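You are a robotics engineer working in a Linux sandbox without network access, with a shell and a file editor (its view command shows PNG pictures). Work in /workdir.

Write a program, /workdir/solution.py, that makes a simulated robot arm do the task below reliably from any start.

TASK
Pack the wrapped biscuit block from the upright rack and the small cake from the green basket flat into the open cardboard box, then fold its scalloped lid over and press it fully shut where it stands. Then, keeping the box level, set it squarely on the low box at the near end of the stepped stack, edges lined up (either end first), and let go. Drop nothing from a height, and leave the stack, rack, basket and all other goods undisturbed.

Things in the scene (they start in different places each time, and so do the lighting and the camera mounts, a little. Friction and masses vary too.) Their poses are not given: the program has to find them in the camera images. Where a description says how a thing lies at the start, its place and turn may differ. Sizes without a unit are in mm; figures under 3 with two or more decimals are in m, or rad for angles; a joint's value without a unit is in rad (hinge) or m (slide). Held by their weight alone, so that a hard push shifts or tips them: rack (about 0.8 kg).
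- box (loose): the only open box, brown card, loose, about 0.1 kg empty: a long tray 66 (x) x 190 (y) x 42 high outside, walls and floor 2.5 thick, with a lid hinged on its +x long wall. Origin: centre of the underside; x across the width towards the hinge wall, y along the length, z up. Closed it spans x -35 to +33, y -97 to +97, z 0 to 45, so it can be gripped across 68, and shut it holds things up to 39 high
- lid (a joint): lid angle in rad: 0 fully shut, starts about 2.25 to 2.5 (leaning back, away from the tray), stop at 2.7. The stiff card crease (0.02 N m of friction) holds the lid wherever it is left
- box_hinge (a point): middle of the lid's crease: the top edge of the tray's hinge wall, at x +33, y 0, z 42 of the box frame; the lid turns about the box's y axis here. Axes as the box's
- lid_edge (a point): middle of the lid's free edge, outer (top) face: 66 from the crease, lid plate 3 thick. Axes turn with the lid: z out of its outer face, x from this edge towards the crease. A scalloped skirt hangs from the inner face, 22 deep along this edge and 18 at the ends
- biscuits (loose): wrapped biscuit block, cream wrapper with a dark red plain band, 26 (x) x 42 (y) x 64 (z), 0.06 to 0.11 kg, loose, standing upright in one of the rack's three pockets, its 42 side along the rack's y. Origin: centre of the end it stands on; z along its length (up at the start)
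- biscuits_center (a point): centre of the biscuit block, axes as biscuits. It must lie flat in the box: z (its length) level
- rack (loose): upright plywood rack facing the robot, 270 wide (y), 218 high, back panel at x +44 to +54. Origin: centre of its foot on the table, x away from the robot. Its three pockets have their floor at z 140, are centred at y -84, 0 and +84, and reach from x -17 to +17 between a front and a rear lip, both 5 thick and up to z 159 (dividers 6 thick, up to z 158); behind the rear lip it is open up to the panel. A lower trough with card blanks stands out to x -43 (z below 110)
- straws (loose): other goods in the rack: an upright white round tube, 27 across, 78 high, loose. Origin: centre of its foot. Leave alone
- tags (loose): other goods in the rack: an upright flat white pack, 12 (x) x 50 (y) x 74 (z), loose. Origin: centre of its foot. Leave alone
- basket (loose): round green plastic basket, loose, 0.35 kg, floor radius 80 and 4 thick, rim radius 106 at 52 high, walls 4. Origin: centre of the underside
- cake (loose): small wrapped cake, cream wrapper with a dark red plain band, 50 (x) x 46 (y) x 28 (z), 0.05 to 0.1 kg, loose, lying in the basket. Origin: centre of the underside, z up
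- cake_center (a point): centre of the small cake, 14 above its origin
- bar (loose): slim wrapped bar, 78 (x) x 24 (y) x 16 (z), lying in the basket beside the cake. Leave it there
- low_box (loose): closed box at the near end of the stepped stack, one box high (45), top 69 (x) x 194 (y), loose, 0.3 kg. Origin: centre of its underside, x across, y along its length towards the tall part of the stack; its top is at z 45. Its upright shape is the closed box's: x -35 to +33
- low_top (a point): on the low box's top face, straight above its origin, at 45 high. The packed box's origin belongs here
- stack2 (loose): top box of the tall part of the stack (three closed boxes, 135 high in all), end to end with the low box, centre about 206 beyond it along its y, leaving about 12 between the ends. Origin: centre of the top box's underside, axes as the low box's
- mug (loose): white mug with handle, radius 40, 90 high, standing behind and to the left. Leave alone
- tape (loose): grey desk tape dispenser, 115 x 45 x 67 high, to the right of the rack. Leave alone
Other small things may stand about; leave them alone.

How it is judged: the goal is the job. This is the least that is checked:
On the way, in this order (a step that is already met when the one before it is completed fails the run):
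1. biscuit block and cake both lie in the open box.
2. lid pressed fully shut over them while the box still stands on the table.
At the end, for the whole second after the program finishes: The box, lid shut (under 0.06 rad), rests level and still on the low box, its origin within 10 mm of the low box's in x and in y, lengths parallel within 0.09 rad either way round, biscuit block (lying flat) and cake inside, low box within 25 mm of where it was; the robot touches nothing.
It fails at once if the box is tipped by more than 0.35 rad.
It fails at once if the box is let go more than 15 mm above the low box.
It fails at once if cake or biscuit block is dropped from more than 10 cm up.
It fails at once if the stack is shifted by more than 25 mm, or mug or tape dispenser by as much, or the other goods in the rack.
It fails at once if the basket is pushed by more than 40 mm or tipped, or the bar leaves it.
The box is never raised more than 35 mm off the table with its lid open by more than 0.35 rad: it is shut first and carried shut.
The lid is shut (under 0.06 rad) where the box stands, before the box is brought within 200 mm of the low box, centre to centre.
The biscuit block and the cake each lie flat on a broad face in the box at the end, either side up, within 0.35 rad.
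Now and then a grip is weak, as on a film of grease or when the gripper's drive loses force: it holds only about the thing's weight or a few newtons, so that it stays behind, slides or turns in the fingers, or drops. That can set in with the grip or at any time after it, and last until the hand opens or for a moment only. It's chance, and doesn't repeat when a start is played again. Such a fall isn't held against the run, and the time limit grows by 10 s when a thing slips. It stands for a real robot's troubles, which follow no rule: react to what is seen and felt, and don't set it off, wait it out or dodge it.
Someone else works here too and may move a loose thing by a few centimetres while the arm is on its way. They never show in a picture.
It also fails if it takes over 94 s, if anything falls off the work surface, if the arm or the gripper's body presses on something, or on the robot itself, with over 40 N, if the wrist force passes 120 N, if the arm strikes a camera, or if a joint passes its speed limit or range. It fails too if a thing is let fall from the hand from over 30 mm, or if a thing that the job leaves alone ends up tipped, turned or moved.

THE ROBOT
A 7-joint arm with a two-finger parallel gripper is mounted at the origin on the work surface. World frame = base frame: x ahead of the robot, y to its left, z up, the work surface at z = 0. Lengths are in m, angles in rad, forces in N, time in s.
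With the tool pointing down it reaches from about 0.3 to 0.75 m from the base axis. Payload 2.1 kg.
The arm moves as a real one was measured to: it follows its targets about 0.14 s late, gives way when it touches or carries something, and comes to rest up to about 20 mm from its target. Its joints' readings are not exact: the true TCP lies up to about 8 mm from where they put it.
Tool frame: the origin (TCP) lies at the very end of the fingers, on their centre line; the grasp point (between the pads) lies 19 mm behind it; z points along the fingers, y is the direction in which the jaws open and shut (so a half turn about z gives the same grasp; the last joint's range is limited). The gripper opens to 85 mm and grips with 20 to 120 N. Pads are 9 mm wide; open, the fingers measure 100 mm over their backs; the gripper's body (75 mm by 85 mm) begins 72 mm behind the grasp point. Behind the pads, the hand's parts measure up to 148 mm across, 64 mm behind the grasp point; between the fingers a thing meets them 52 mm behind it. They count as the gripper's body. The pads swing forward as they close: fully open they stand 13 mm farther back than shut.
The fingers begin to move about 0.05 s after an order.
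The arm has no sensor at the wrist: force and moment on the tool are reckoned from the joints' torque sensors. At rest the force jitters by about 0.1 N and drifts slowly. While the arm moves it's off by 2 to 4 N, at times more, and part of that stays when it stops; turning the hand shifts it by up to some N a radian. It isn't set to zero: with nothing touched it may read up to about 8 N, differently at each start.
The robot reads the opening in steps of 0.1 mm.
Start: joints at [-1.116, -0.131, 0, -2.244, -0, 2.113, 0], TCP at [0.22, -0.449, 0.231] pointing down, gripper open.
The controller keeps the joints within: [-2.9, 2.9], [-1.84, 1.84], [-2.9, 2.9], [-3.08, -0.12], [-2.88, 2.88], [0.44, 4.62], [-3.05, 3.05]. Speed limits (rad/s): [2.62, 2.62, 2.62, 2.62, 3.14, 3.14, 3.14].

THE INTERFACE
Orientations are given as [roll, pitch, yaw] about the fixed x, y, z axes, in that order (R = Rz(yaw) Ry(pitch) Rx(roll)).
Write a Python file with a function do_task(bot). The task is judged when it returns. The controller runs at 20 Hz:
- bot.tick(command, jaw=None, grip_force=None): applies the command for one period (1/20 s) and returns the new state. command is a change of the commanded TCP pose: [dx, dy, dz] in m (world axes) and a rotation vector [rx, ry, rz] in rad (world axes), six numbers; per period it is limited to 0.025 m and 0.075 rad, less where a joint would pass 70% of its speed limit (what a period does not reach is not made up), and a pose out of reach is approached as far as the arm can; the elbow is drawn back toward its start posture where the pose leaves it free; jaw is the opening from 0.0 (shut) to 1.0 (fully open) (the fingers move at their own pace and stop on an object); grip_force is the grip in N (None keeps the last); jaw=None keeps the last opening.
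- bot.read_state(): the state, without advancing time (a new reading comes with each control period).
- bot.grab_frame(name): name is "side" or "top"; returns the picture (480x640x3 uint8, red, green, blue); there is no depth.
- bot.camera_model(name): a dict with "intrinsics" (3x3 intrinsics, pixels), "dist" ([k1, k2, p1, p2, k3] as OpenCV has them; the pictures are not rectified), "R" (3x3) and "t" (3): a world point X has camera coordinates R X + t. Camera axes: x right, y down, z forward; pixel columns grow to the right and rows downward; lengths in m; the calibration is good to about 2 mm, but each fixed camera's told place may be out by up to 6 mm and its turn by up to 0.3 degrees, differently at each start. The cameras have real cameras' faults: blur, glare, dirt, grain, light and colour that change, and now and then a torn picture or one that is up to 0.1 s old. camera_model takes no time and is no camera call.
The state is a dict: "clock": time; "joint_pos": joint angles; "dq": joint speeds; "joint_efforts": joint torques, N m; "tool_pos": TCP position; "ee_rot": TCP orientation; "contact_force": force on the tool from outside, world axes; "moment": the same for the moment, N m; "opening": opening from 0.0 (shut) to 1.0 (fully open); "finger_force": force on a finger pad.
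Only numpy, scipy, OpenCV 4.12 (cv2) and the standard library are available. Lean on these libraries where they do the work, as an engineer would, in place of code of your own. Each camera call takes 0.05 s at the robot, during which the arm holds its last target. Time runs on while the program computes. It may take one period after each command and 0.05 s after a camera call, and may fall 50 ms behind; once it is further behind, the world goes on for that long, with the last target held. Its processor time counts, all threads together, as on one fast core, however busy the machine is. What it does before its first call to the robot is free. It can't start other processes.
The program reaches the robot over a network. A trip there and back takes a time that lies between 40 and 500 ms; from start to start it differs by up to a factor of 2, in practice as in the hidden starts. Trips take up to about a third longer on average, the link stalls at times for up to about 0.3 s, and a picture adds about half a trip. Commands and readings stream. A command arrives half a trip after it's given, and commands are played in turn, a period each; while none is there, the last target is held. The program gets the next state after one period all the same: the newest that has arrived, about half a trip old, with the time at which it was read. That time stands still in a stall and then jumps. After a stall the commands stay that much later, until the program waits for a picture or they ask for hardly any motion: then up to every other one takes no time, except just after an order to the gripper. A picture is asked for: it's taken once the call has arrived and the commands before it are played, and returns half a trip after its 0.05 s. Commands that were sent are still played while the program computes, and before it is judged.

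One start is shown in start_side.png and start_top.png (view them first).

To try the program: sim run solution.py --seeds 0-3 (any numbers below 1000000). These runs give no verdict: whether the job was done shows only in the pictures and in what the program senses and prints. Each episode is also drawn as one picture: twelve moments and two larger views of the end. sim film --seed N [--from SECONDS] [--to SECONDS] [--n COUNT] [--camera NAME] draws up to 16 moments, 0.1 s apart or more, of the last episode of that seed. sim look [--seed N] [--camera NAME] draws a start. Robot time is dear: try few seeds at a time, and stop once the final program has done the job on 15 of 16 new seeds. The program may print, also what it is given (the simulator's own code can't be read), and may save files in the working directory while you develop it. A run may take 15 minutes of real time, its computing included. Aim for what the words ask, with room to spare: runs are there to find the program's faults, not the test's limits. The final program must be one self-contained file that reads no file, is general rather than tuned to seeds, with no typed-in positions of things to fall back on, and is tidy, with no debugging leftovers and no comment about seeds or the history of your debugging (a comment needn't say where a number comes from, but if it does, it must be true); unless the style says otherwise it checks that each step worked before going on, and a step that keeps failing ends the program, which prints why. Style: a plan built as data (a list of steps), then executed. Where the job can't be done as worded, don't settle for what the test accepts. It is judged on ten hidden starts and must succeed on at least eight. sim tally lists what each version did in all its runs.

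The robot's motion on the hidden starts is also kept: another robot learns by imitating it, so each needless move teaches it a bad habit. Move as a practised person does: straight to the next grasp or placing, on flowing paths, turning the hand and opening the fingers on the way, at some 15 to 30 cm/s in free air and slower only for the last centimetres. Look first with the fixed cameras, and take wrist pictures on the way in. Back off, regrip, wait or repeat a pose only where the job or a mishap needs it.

View /workdir/start_side.png

View /workdir/start_top.png

```bash
cd /workdir; ls -la; sim --help; which sim python python3; python3 -c "import cv2,scipy,numpy;print(cv2.__version__,scipy.__version__,numpy.__version__)"; nproc; pip list 2>/dev/null
```

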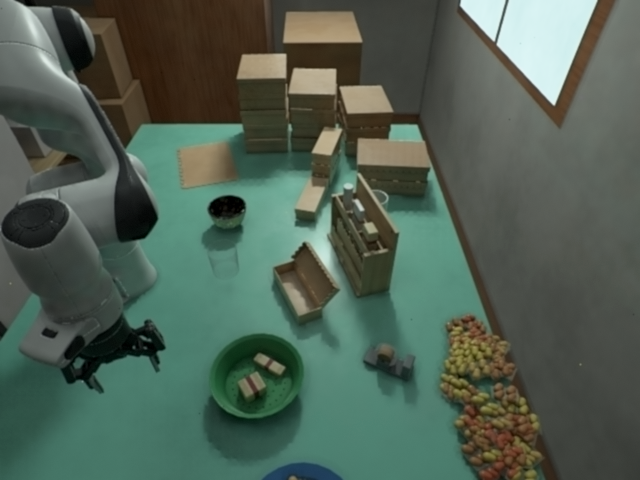

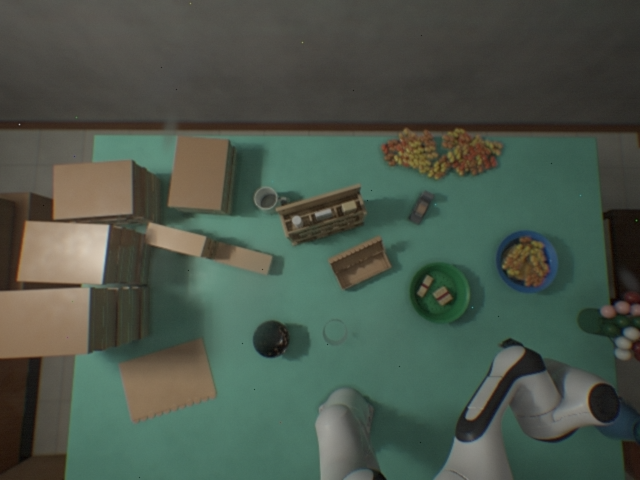

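```text
total 656
drwxr-xr-x  3 agent agent   4096 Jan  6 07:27 .
drwxr-xr-x 23 root  root    4096 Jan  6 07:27 ..
drwxr-xr-x  2 agent agent   4096 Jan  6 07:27 pics
-rw-r--r--  1 agent agent 333022 Jan  1  1970 start_side.png
-rw-r--r--  1 agent agent 321557 Jan  1  1970 start_top.png
usage: sim [-h] {run,look,film,tally} ...

positional arguments:
  {run,look,film,tally}

options:
  -h, --help            show this help message and exit
/bin/sim
/bin/python
/bin/python3
4.12.0 1.16.1 2.3.5
4
```

```bash
cd /workdir; for c in run look film tally; do sim $c --help; done; ls pics; sim tally; python3 -c "import matplotlib" ; python3 -c "import PIL"
```

```text
usage: sim run [-h] [--seeds SEEDS] [--film] program

positional arguments:
  program

options:
  -h, --help     show this help message and exit
  --seeds SEEDS
  --film
usage: sim look [-h] [--seed SEED] [--camera CAMERA]

options:
  -h, --help       show this help message and exit
  --seed SEED
  --camera CAMERA
usage: sim film [-h] [--seed SEED] [--from START] [--to STOP] [--n N]
                [--camera CAMERA]

options:
  -h, --help       show this help message and exit
  --seed SEED
  --from START
  --to STOP
  --n N
  --camera CAMERA
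usage: sim tally [-h] [program]

positional arguments:
  program

options:
  -h, --help  show this help message and exit
no runs yet
Traceback (most recent call last):
  File "<string>", line 1, in <module>
    import matplotlib
ModuleNotFoundError: No module named 'matplotlib'
```

```bash
cd /workdir; sim look --seed 0; sim look --seed 1 --camera top; sim look --seed 1 --camera wrist; ls -la pics
```

```text
picture: /workdir/pics/look_1.png
picture: /workdir/pics/look_2.png
total 628
drwxr-xr-x 2 agent agent   4096 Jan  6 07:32 .
drwxr-xr-x 3 agent agent   4096 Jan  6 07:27 ..
-rw-r--r-- 1 agent agent 337102 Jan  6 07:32 look_1.png
-rw-r--r-- 1 agent agent 293147 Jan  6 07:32 look_2.png
refused: cameras: side, top
```

```bash
cd /workdir; mkdir -p dev data; cat > dev/cap.py <<'E'
import numpy as np, pickle, time, os
def do_task(bot):
    d={'cam':{n:bot.camera_model(n) for n in('side','top')},'side':[],'top':[]}
    s=bot.read_state(); d['state']=s
    print(s); 
    t=[]
    for i in range(3):
        for n in('side','top'):
            d[n].append(bot.grab_frame(n)); t.append(bot.read_state()['clock'])
    print(t)
    t=[bot.tick([0]*6)['clock'] for i in range(6)]
    print(t)
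    print(d['cam'])
    k=len([f for f in os.listdir('/workdir/data') if f.startswith('cap')])
    pickle.dump(d,open('/workdir/data/cap_%d_%d.pkl'%(k,os.getpid()),'wb'))
E
time sim run dev/cap.py --seeds 0-1; ls data pics
```

View /workdir/pics/look_1.png

View /workdir/pics/look_2.png

```text
seed 0: ran (2.63 s)
  peaks (forces smoothed over 0.04 s; joint_speed as a share of its limit): {'wrist_N': 0.03, 'joint_speed': 0.0}
  printed:
    {'clock': 0.0, 'joint_pos': array([-1.11601919e+00, -1.29995994e-01,  4.82697951e-05, -2.24350862e+00,
           -3.43707492e-07,  2.11246227e+00,  3.62696643e-05]), 'dq': array([-2.84568204e-03, -9.63153054e-04, -2.45103263e-03, -3.52249559e-05,
            1.30927036e-03,  4.51584063e-03,  4.99309075e-04]), 'joint_efforts': array([-9.84145786e-01, -2.75807665e+01, -1.06978424e+00,  2.43706164e+01,
            4.25862178e-01,  2.76003524e+00, -2.21563474e-02]), 'tool_pos': array([ 0.21963354, -0.4491317 ,  0.2308333 ]), 'ee_rot': array([ 3.14158606e+00,  1.05035420e-03, -1.11600743e+00]), 'contact_force': array([ 1.46001533,  1.25529082, -2.00368159]), 'moment': array([ 0.19413336, -0.15519263,  0.04361255]), 'finger_force': 0.0, 'opening': 0.9998360655737705}
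    [0.125, 0.2667, 0.4583, 0.625, 0.8, 0.9583]
    [1.0, 1.0583, 1.1, 1.1583, 1.2083, 1.2583]
    {'side': {'intrinsics': array([[426.58666667,   0.        , 319.5       ],
           [  0.        , 426.58666667, 239.5       ],
           [  0.        ,   0.        ,   1.        ]]), 'dist': array([-0.05,  0.06,  0.  ,  0.  ,  0.  ]), 'R': array([[ 0.99943102, -0.03313043,  0.00632517],
           [-0.01773891, -0.67580272, -0.73686906],
           [ 0.02868736,  0.7363376 , -0.6760059 ]]), 't': array([-0.5518751 ,  0.11683711,  1.18403883])}, 'top': {'intrinsics': array([[347.22      ,   0.        , 337.19333333],
           [  0.        , 347.22      , 243.21333333],
           [  0.        ,   0.        ,   1.        ]]), 'dist': array([0., 0., 0., 0., 0.]), 'R': array([[-0.0073396 , -0.99997111,  0.0019793 ],
           [-0.99395994,  0.00707871, -0.10951501],
           [ 0.10949783, -0.00277115, -0.99398317]]), 't': array([0.02814392, 0.56116754, 1.20181389])}}
seed 1: ran (2.51 s)
  peaks (forces smoothed over 0.04 s; joint_speed as a share of its limit): {'wrist_N': 0.03, 'joint_speed': 0.0}
  printed:
    {'clock': 0.0, 'joint_pos': array([-1.11599588e+00, -1.29974631e-01,  1.57616123e-05, -2.24353182e+00,
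            6.24114518e-06,  2.11252393e+00, -9.80470174e-06]), 'dq': array([-0.00242217,  0.00011241,  0.00307448,  0.00247024,  0.00167281,
            0.00231749,  0.00132904]), 'joint_efforts': array([  0.65823026, -26.94923877,   0.56474309,  23.01629988,
             0.73248652,   2.25552582,  -0.11795077]), 'tool_pos': array([ 0.21963395, -0.44913856,  0.23081738]), 'ee_rot': array([-3.14158934e+00,  1.03326294e-03, -1.11597367e+00]), 'contact_force': array([-0.24152984, -2.30244638, -0.54651039]), 'moment': array([-0.01290923,  0.00764709, -0.04765281]), 'finger_force': 0.0, 'opening': 0.9998360655737705}
    [0.1083, 0.2667, 0.4, 0.5417, 0.6917, 0.8333]
    [0.8833, 0.9333, 0.9833, 1.0417, 1.0833, 1.1417]
    {'side': {'intrinsics': array([[426.58666667,   0.        , 319.5       ],
           [  0.        , 426.58666667, 239.5       ],
           [  0.        ,   0.        ,   1.        ]]), 'dist': array([-0.05,  0.06,  0.  ,  0.  ,  0.  ]), 'R': array([[ 0.99815101, -0.0571108 , -0.02080659],
           [-0.05426543, -0.68307723, -0.72832738],
           [ 0.02738285,  0.72810979, -0.68491337]]), 't': array([-0.5449641 ,  0.14258122,  1.18542435])}, 'top': {'intrinsics': array([[347.22      ,   0.        , 337.19333333],
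           [  0.        , 347.22      , 243.21333333],
           [  0.        ,   0.        ,   1.        ]]), 'dist': array([0., 0., 0., 0., 0.]), 'R': array([[-2.00593329e-02, -9.99793859e-01, -3.14064496e-03],
           [-9.92714371e-01,  2.02903873e-02, -1.18770698e-01],
           [ 1.18809939e-01,  7.35302422e-04, -9.92916743e-01]]), 't': array([0.05027851, 0.55680634, 1.21938981])}}
seed 0 drawn, picture: /workdir/pics/film_2_0.png
seed 1 drawn, picture: /workdir/pics/film_2_1.png
2 run
data:
cap_0_1046.pkl
cap_1_1045.pkl

pics:
film_2_0.png
film_2_1.png
look_1.png
look_2.png

real	0m30.378s
user	0m0.059s
sys	0m0.017s
```

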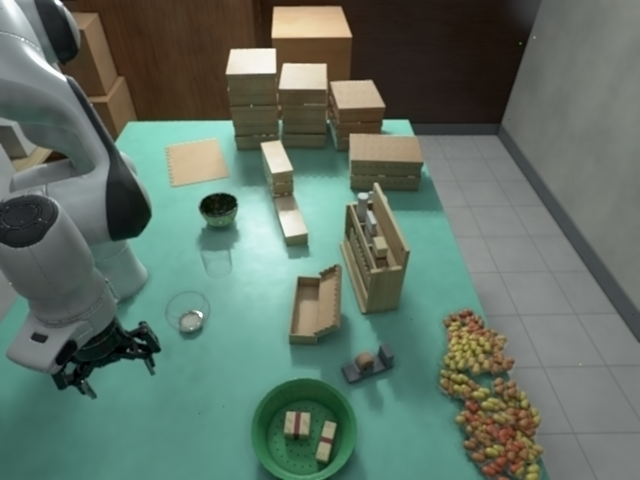

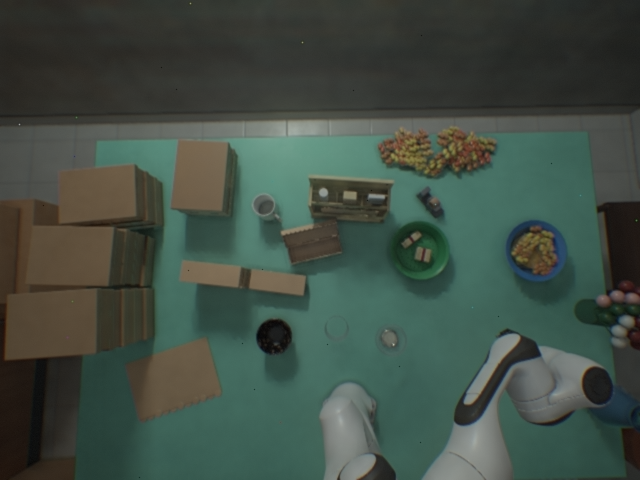

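```bash
cd /workdir; cat > dev/cap.py <<'E'
import numpy as np, pickle, time, os
def do_task(bot):
    d={'cam':{n:bot.camera_model(n) for n in('side','top')},'side':[],'top':[]}
    s=bot.read_state(); d['state']=s
    t=[]
    for i in range(2):
        for n in('side','top'):
            d[n].append(bot.grab_frame(n)); t.append(bot.read_state()['clock'])
    tag='%.5f'%d['cam']['top']['t'][0]
    print(tag,t)
    pickle.dump(d,open('/workdir/data/raw_%s.pkl'%tag,'wb'))
E
mv data/cap_0_1046.pkl data/a.pkl; mv data/cap_1_1045.pkl data/b.pkl
time sim run dev/cap.py --seeds 2-19 > dev/cap.log; cat dev/cap.log | grep -v peaks | head -80
python3 - <<'E'
import pickle,re,os
for f in 'ab':
    d=pickle.load(open(f'data/{f}.pkl','rb')); s=0 if abs(d['cam']['top']['t'][0]-0.02814392)<1e-6 else 1
    os.rename(f'data/{f}.pkl',f'data/s{s}.pkl')
t=open('dev/cap.log').read()
for s,tag in re.findall(r'seed (\d+): ran.*?printed:\s+(\S+)',t,re.S):
    os.rename(f'data/raw_{tag}.pkl',f'data/s{s}.pkl')
E
ls data
```

View /workdir/pics/film_2_0.png

```text
seed 2: ran (1.95 s)
  printed:
    0.01502 [0.1333, 0.2833, 0.4583, 0.6083]
seed 3: ran (1.95 s)
  printed:
    0.03859 [0.125, 0.2833, 0.4417, 0.6167]
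seed 4: ran (1.91 s)
  printed:
    0.03855 [0.125, 0.275, 0.425, 0.575]
seed 5: ran (1.81 s)
  printed:
    0.03489 [0.1, 0.225, 0.35, 0.4833]
seed 6: ran (1.9 s)
  printed:
    0.01469 [0.1167, 0.2667, 0.4083, 0.5667]
seed 7: ran (1.92 s)
  printed:
    0.03328 [0.1167, 0.275, 0.4333, 0.5833]
seed 8: ran (1.91 s)
  printed:
    0.00198 [0.125, 0.275, 0.425, 0.575]
seed 9: ran (1.93 s)
  printed:
    0.04659 [0.125, 0.275, 0.4417, 0.6]
seed 10: ran (1.87 s)
  printed:
    0.00729 [0.1083, 0.2667, 0.4, 0.55]
seed 11: ran (1.84 s)
  printed:
    0.05070 [0.1167, 0.25, 0.3833, 0.5167]
seed 12: ran (1.83 s)
  printed:
    0.02423 [0.1083, 0.2417, 0.375, 0.5083]
seed 13: ran (1.92 s)
  printed:
    0.04344 [0.1167, 0.2833, 0.4333, 0.5833]
seed 14: ran (1.86 s)
  printed:
    0.01552 [0.1167, 0.25, 0.3833, 0.5333]
seed 15: ran (1.82 s)
  printed:
    0.04181 [0.1083, 0.2333, 0.3667, 0.5]
seed 16: ran (1.92 s)
  printed:
    0.05566 [0.125, 0.2833, 0.4333, 0.5917]
seed 17: ran (1.82 s)
  printed:
    0.04537 [0.1, 0.2333, 0.3667, 0.5]
seed 18: ran (1.79 s)
  printed:
    0.03660 [0.1, 0.2167, 0.35, 0.475]
seed 19: ran (2.1 s)
  printed:
    0.02393 [0.2583, 0.425, 0.6, 0.7667]
18 run
s0.pkl
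s1.pkl
s10.pkl
s11.pkl
s12.pkl
s13.pkl
s14.pkl
s15.pkl
s16.pkl
s17.pkl
s18.pkl
s19.pkl
s2.pkl
s3.pkl
s4.pkl
s5.pkl
s6.pkl
s7.pkl
s8.pkl
s9.pkl

real	1m54.136s
user	0m0.061s
sys	0m0.017s
```

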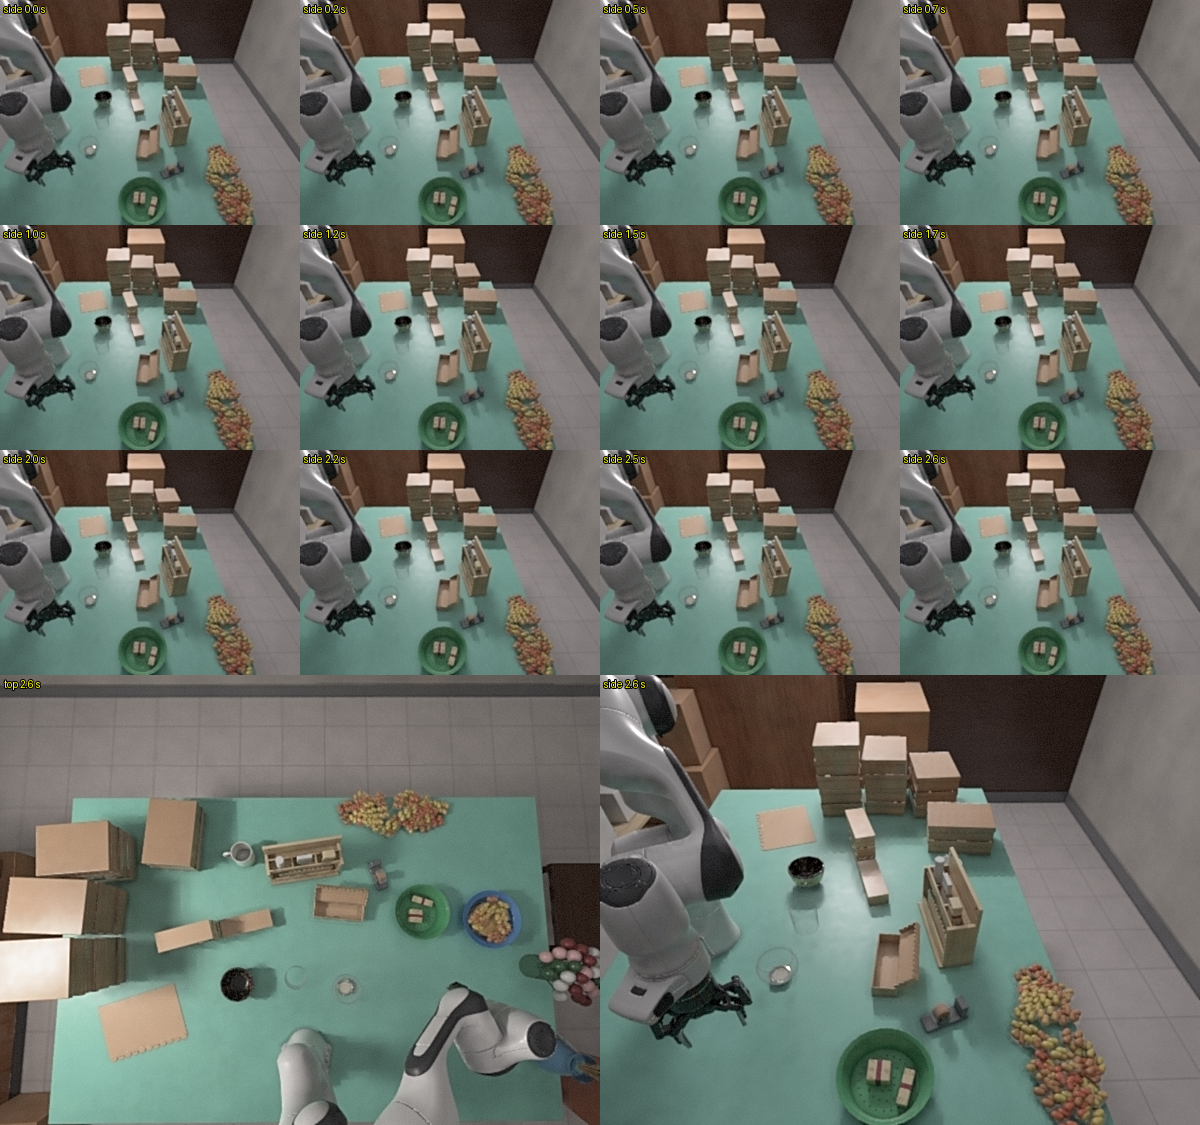

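```bash
cd /workdir; cat > dev/u.py <<'E'
import pickle,numpy as np,cv2
def load(s): return pickle.load(open(f'/workdir/data/s{s}.pkl','rb'))
def save(n,im): cv2.imwrite(f'/workdir/pics/{n}.png',im[...,::-1] if im.ndim==3 else im)
def grid(ims,nc):
    ims=list(ims)
    while len(ims)%nc: ims.append(np.zeros_like(ims[0]))
    return np.vstack([np.hstack(ims[i:i+nc]) for i in range(0,len(ims),nc)])
def zoom(im,k): return cv2.resize(im,None,fx=k,fy=k,interpolation=cv2.INTER_CUBIC)
E
cd dev; python3 - <<'E'
from u import *
ims=[]
for s in range(20):
    d=load(s); im=zoom(d['top'][0][140:370,130:500],1.3); cv2.putText(im,str(s),(3,18),0,.6,(255,255,0),2); ims.append(im)
save('a',grid(ims,4))
ims=[]
for s in range(20):
    d=load(s); im=zoom(d['side'][0][110:480,150:470],1.15); cv2.putText(im,str(s),(3,18),0,.6,(255,255,0),2); ims.append(im)
save('b',grid(ims,5))
for s in range(0,20,4):
    d=load(s)
    for n in d['cam']:
        c=d['cam'][n]; print(s,n,-c['R'].T@c['t'])
E
```

View /workdir/pics/a.png

View /workdir/pics/b.png

```text
0 side [ 0.51966671 -0.81117732  0.8900016 ]
0 top [0.4263886  0.02750117 1.25598334]
4 side [ 0.5348666  -0.82399154  0.91896274]
4 top [0.40993865 0.02497081 1.2804316 ]
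8 side [ 0.53426255 -0.80952505  0.92860509]
8 top [0.44083545 0.04653761 1.27291827]
12 side [ 0.50266595 -0.79236145  0.92239373]
12 top [0.42847052 0.04468942 1.2702254 ]
16 side [ 0.53699393 -0.82237198  0.89583788]
16 top [0.41979237 0.01537585 1.27920495]
```

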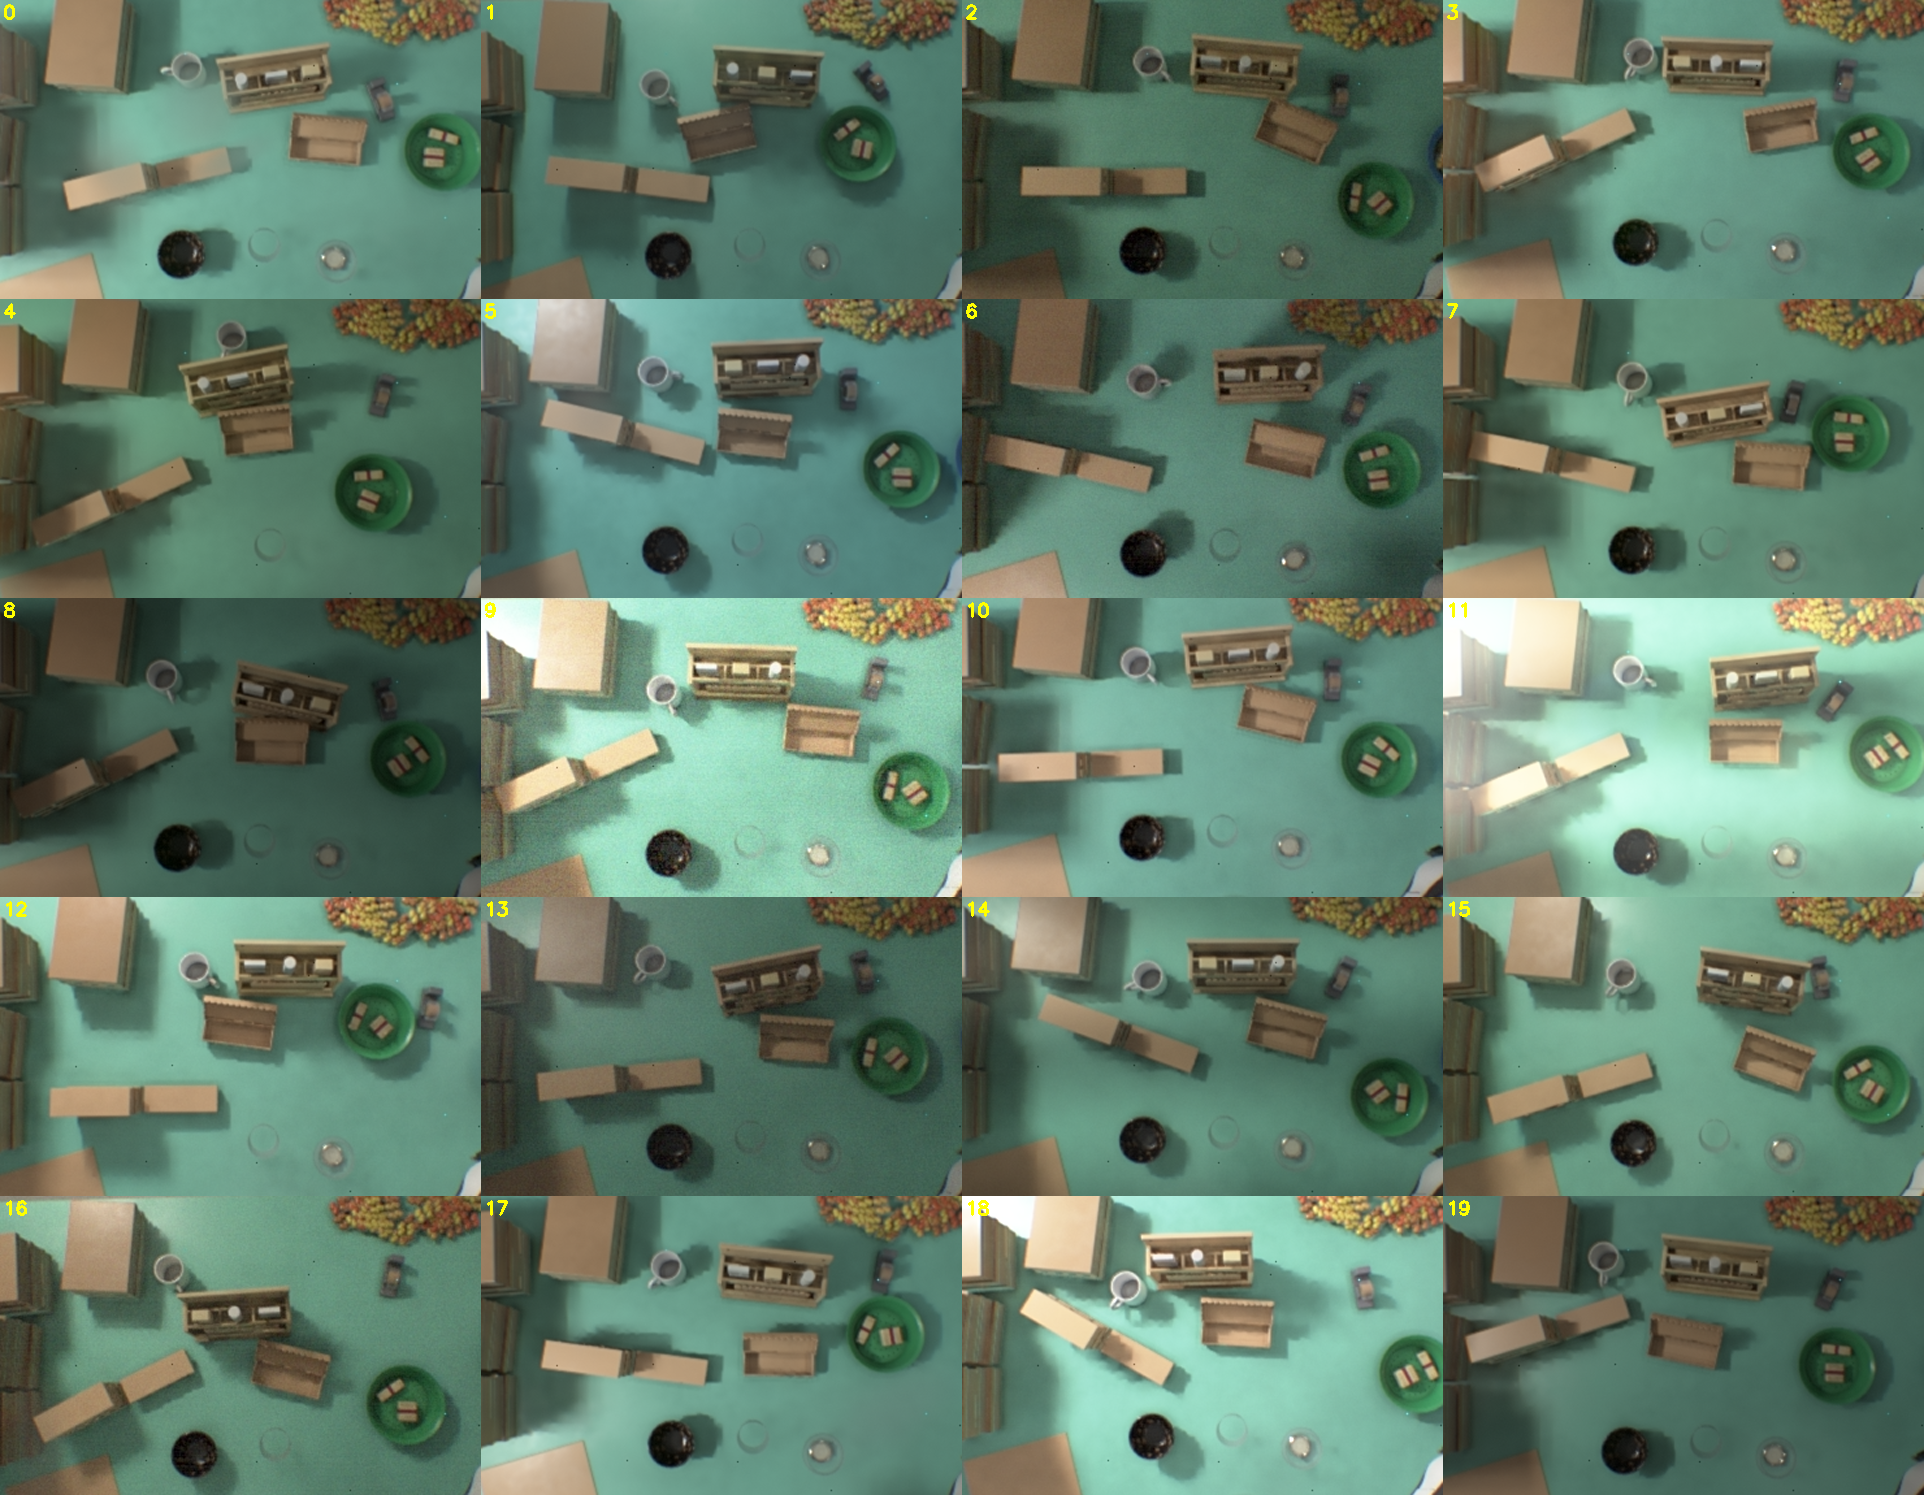

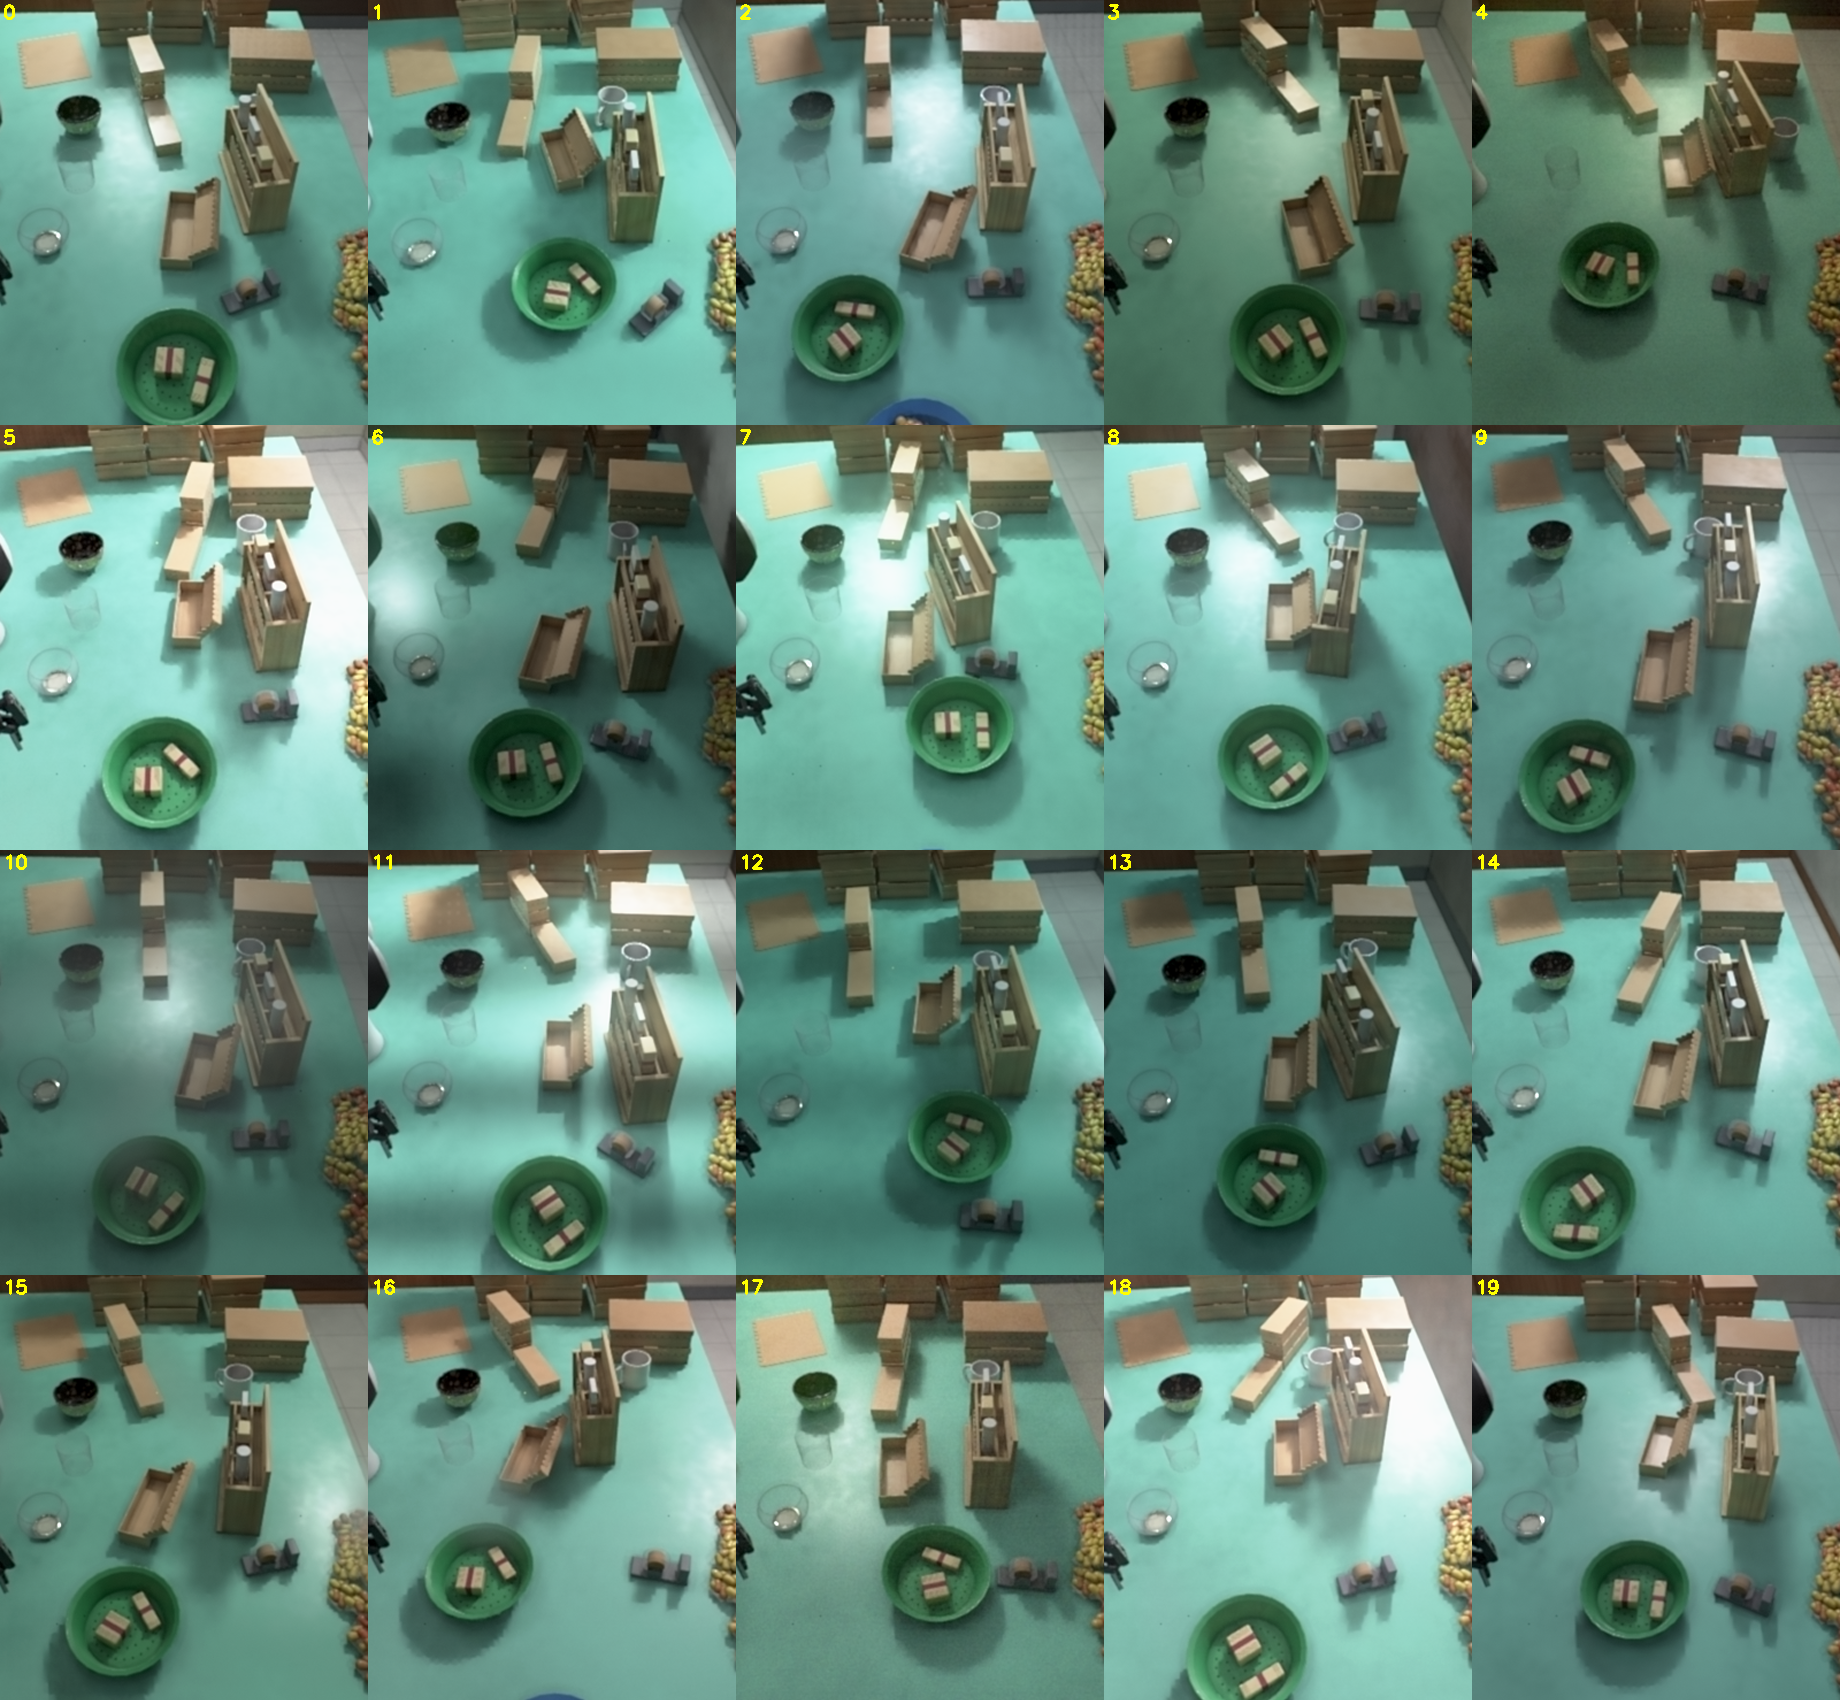

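```bash
cd /workdir/dev; python3 - <<'E'
from u import *
ims=[]
for s,(x,y),(x2,y2) in[(0,(280,190),(280,160)),(14,(280,180),(290,160)),(5,(280,180),(290,160))]:
    d=load(s)
    a=np.mean(d['side'],0).astype(np.uint8); b=np.mean(d['top'],0).astype(np.uint8)
    ims.append(np.vstack([zoom(a[y-20:y+160,x:x+150],4.4),zoom(b[y2:y2+130,x2:x2+150],4.4)]))
save('a',np.hstack(ims))
E
```

View /workdir/pics/a.png

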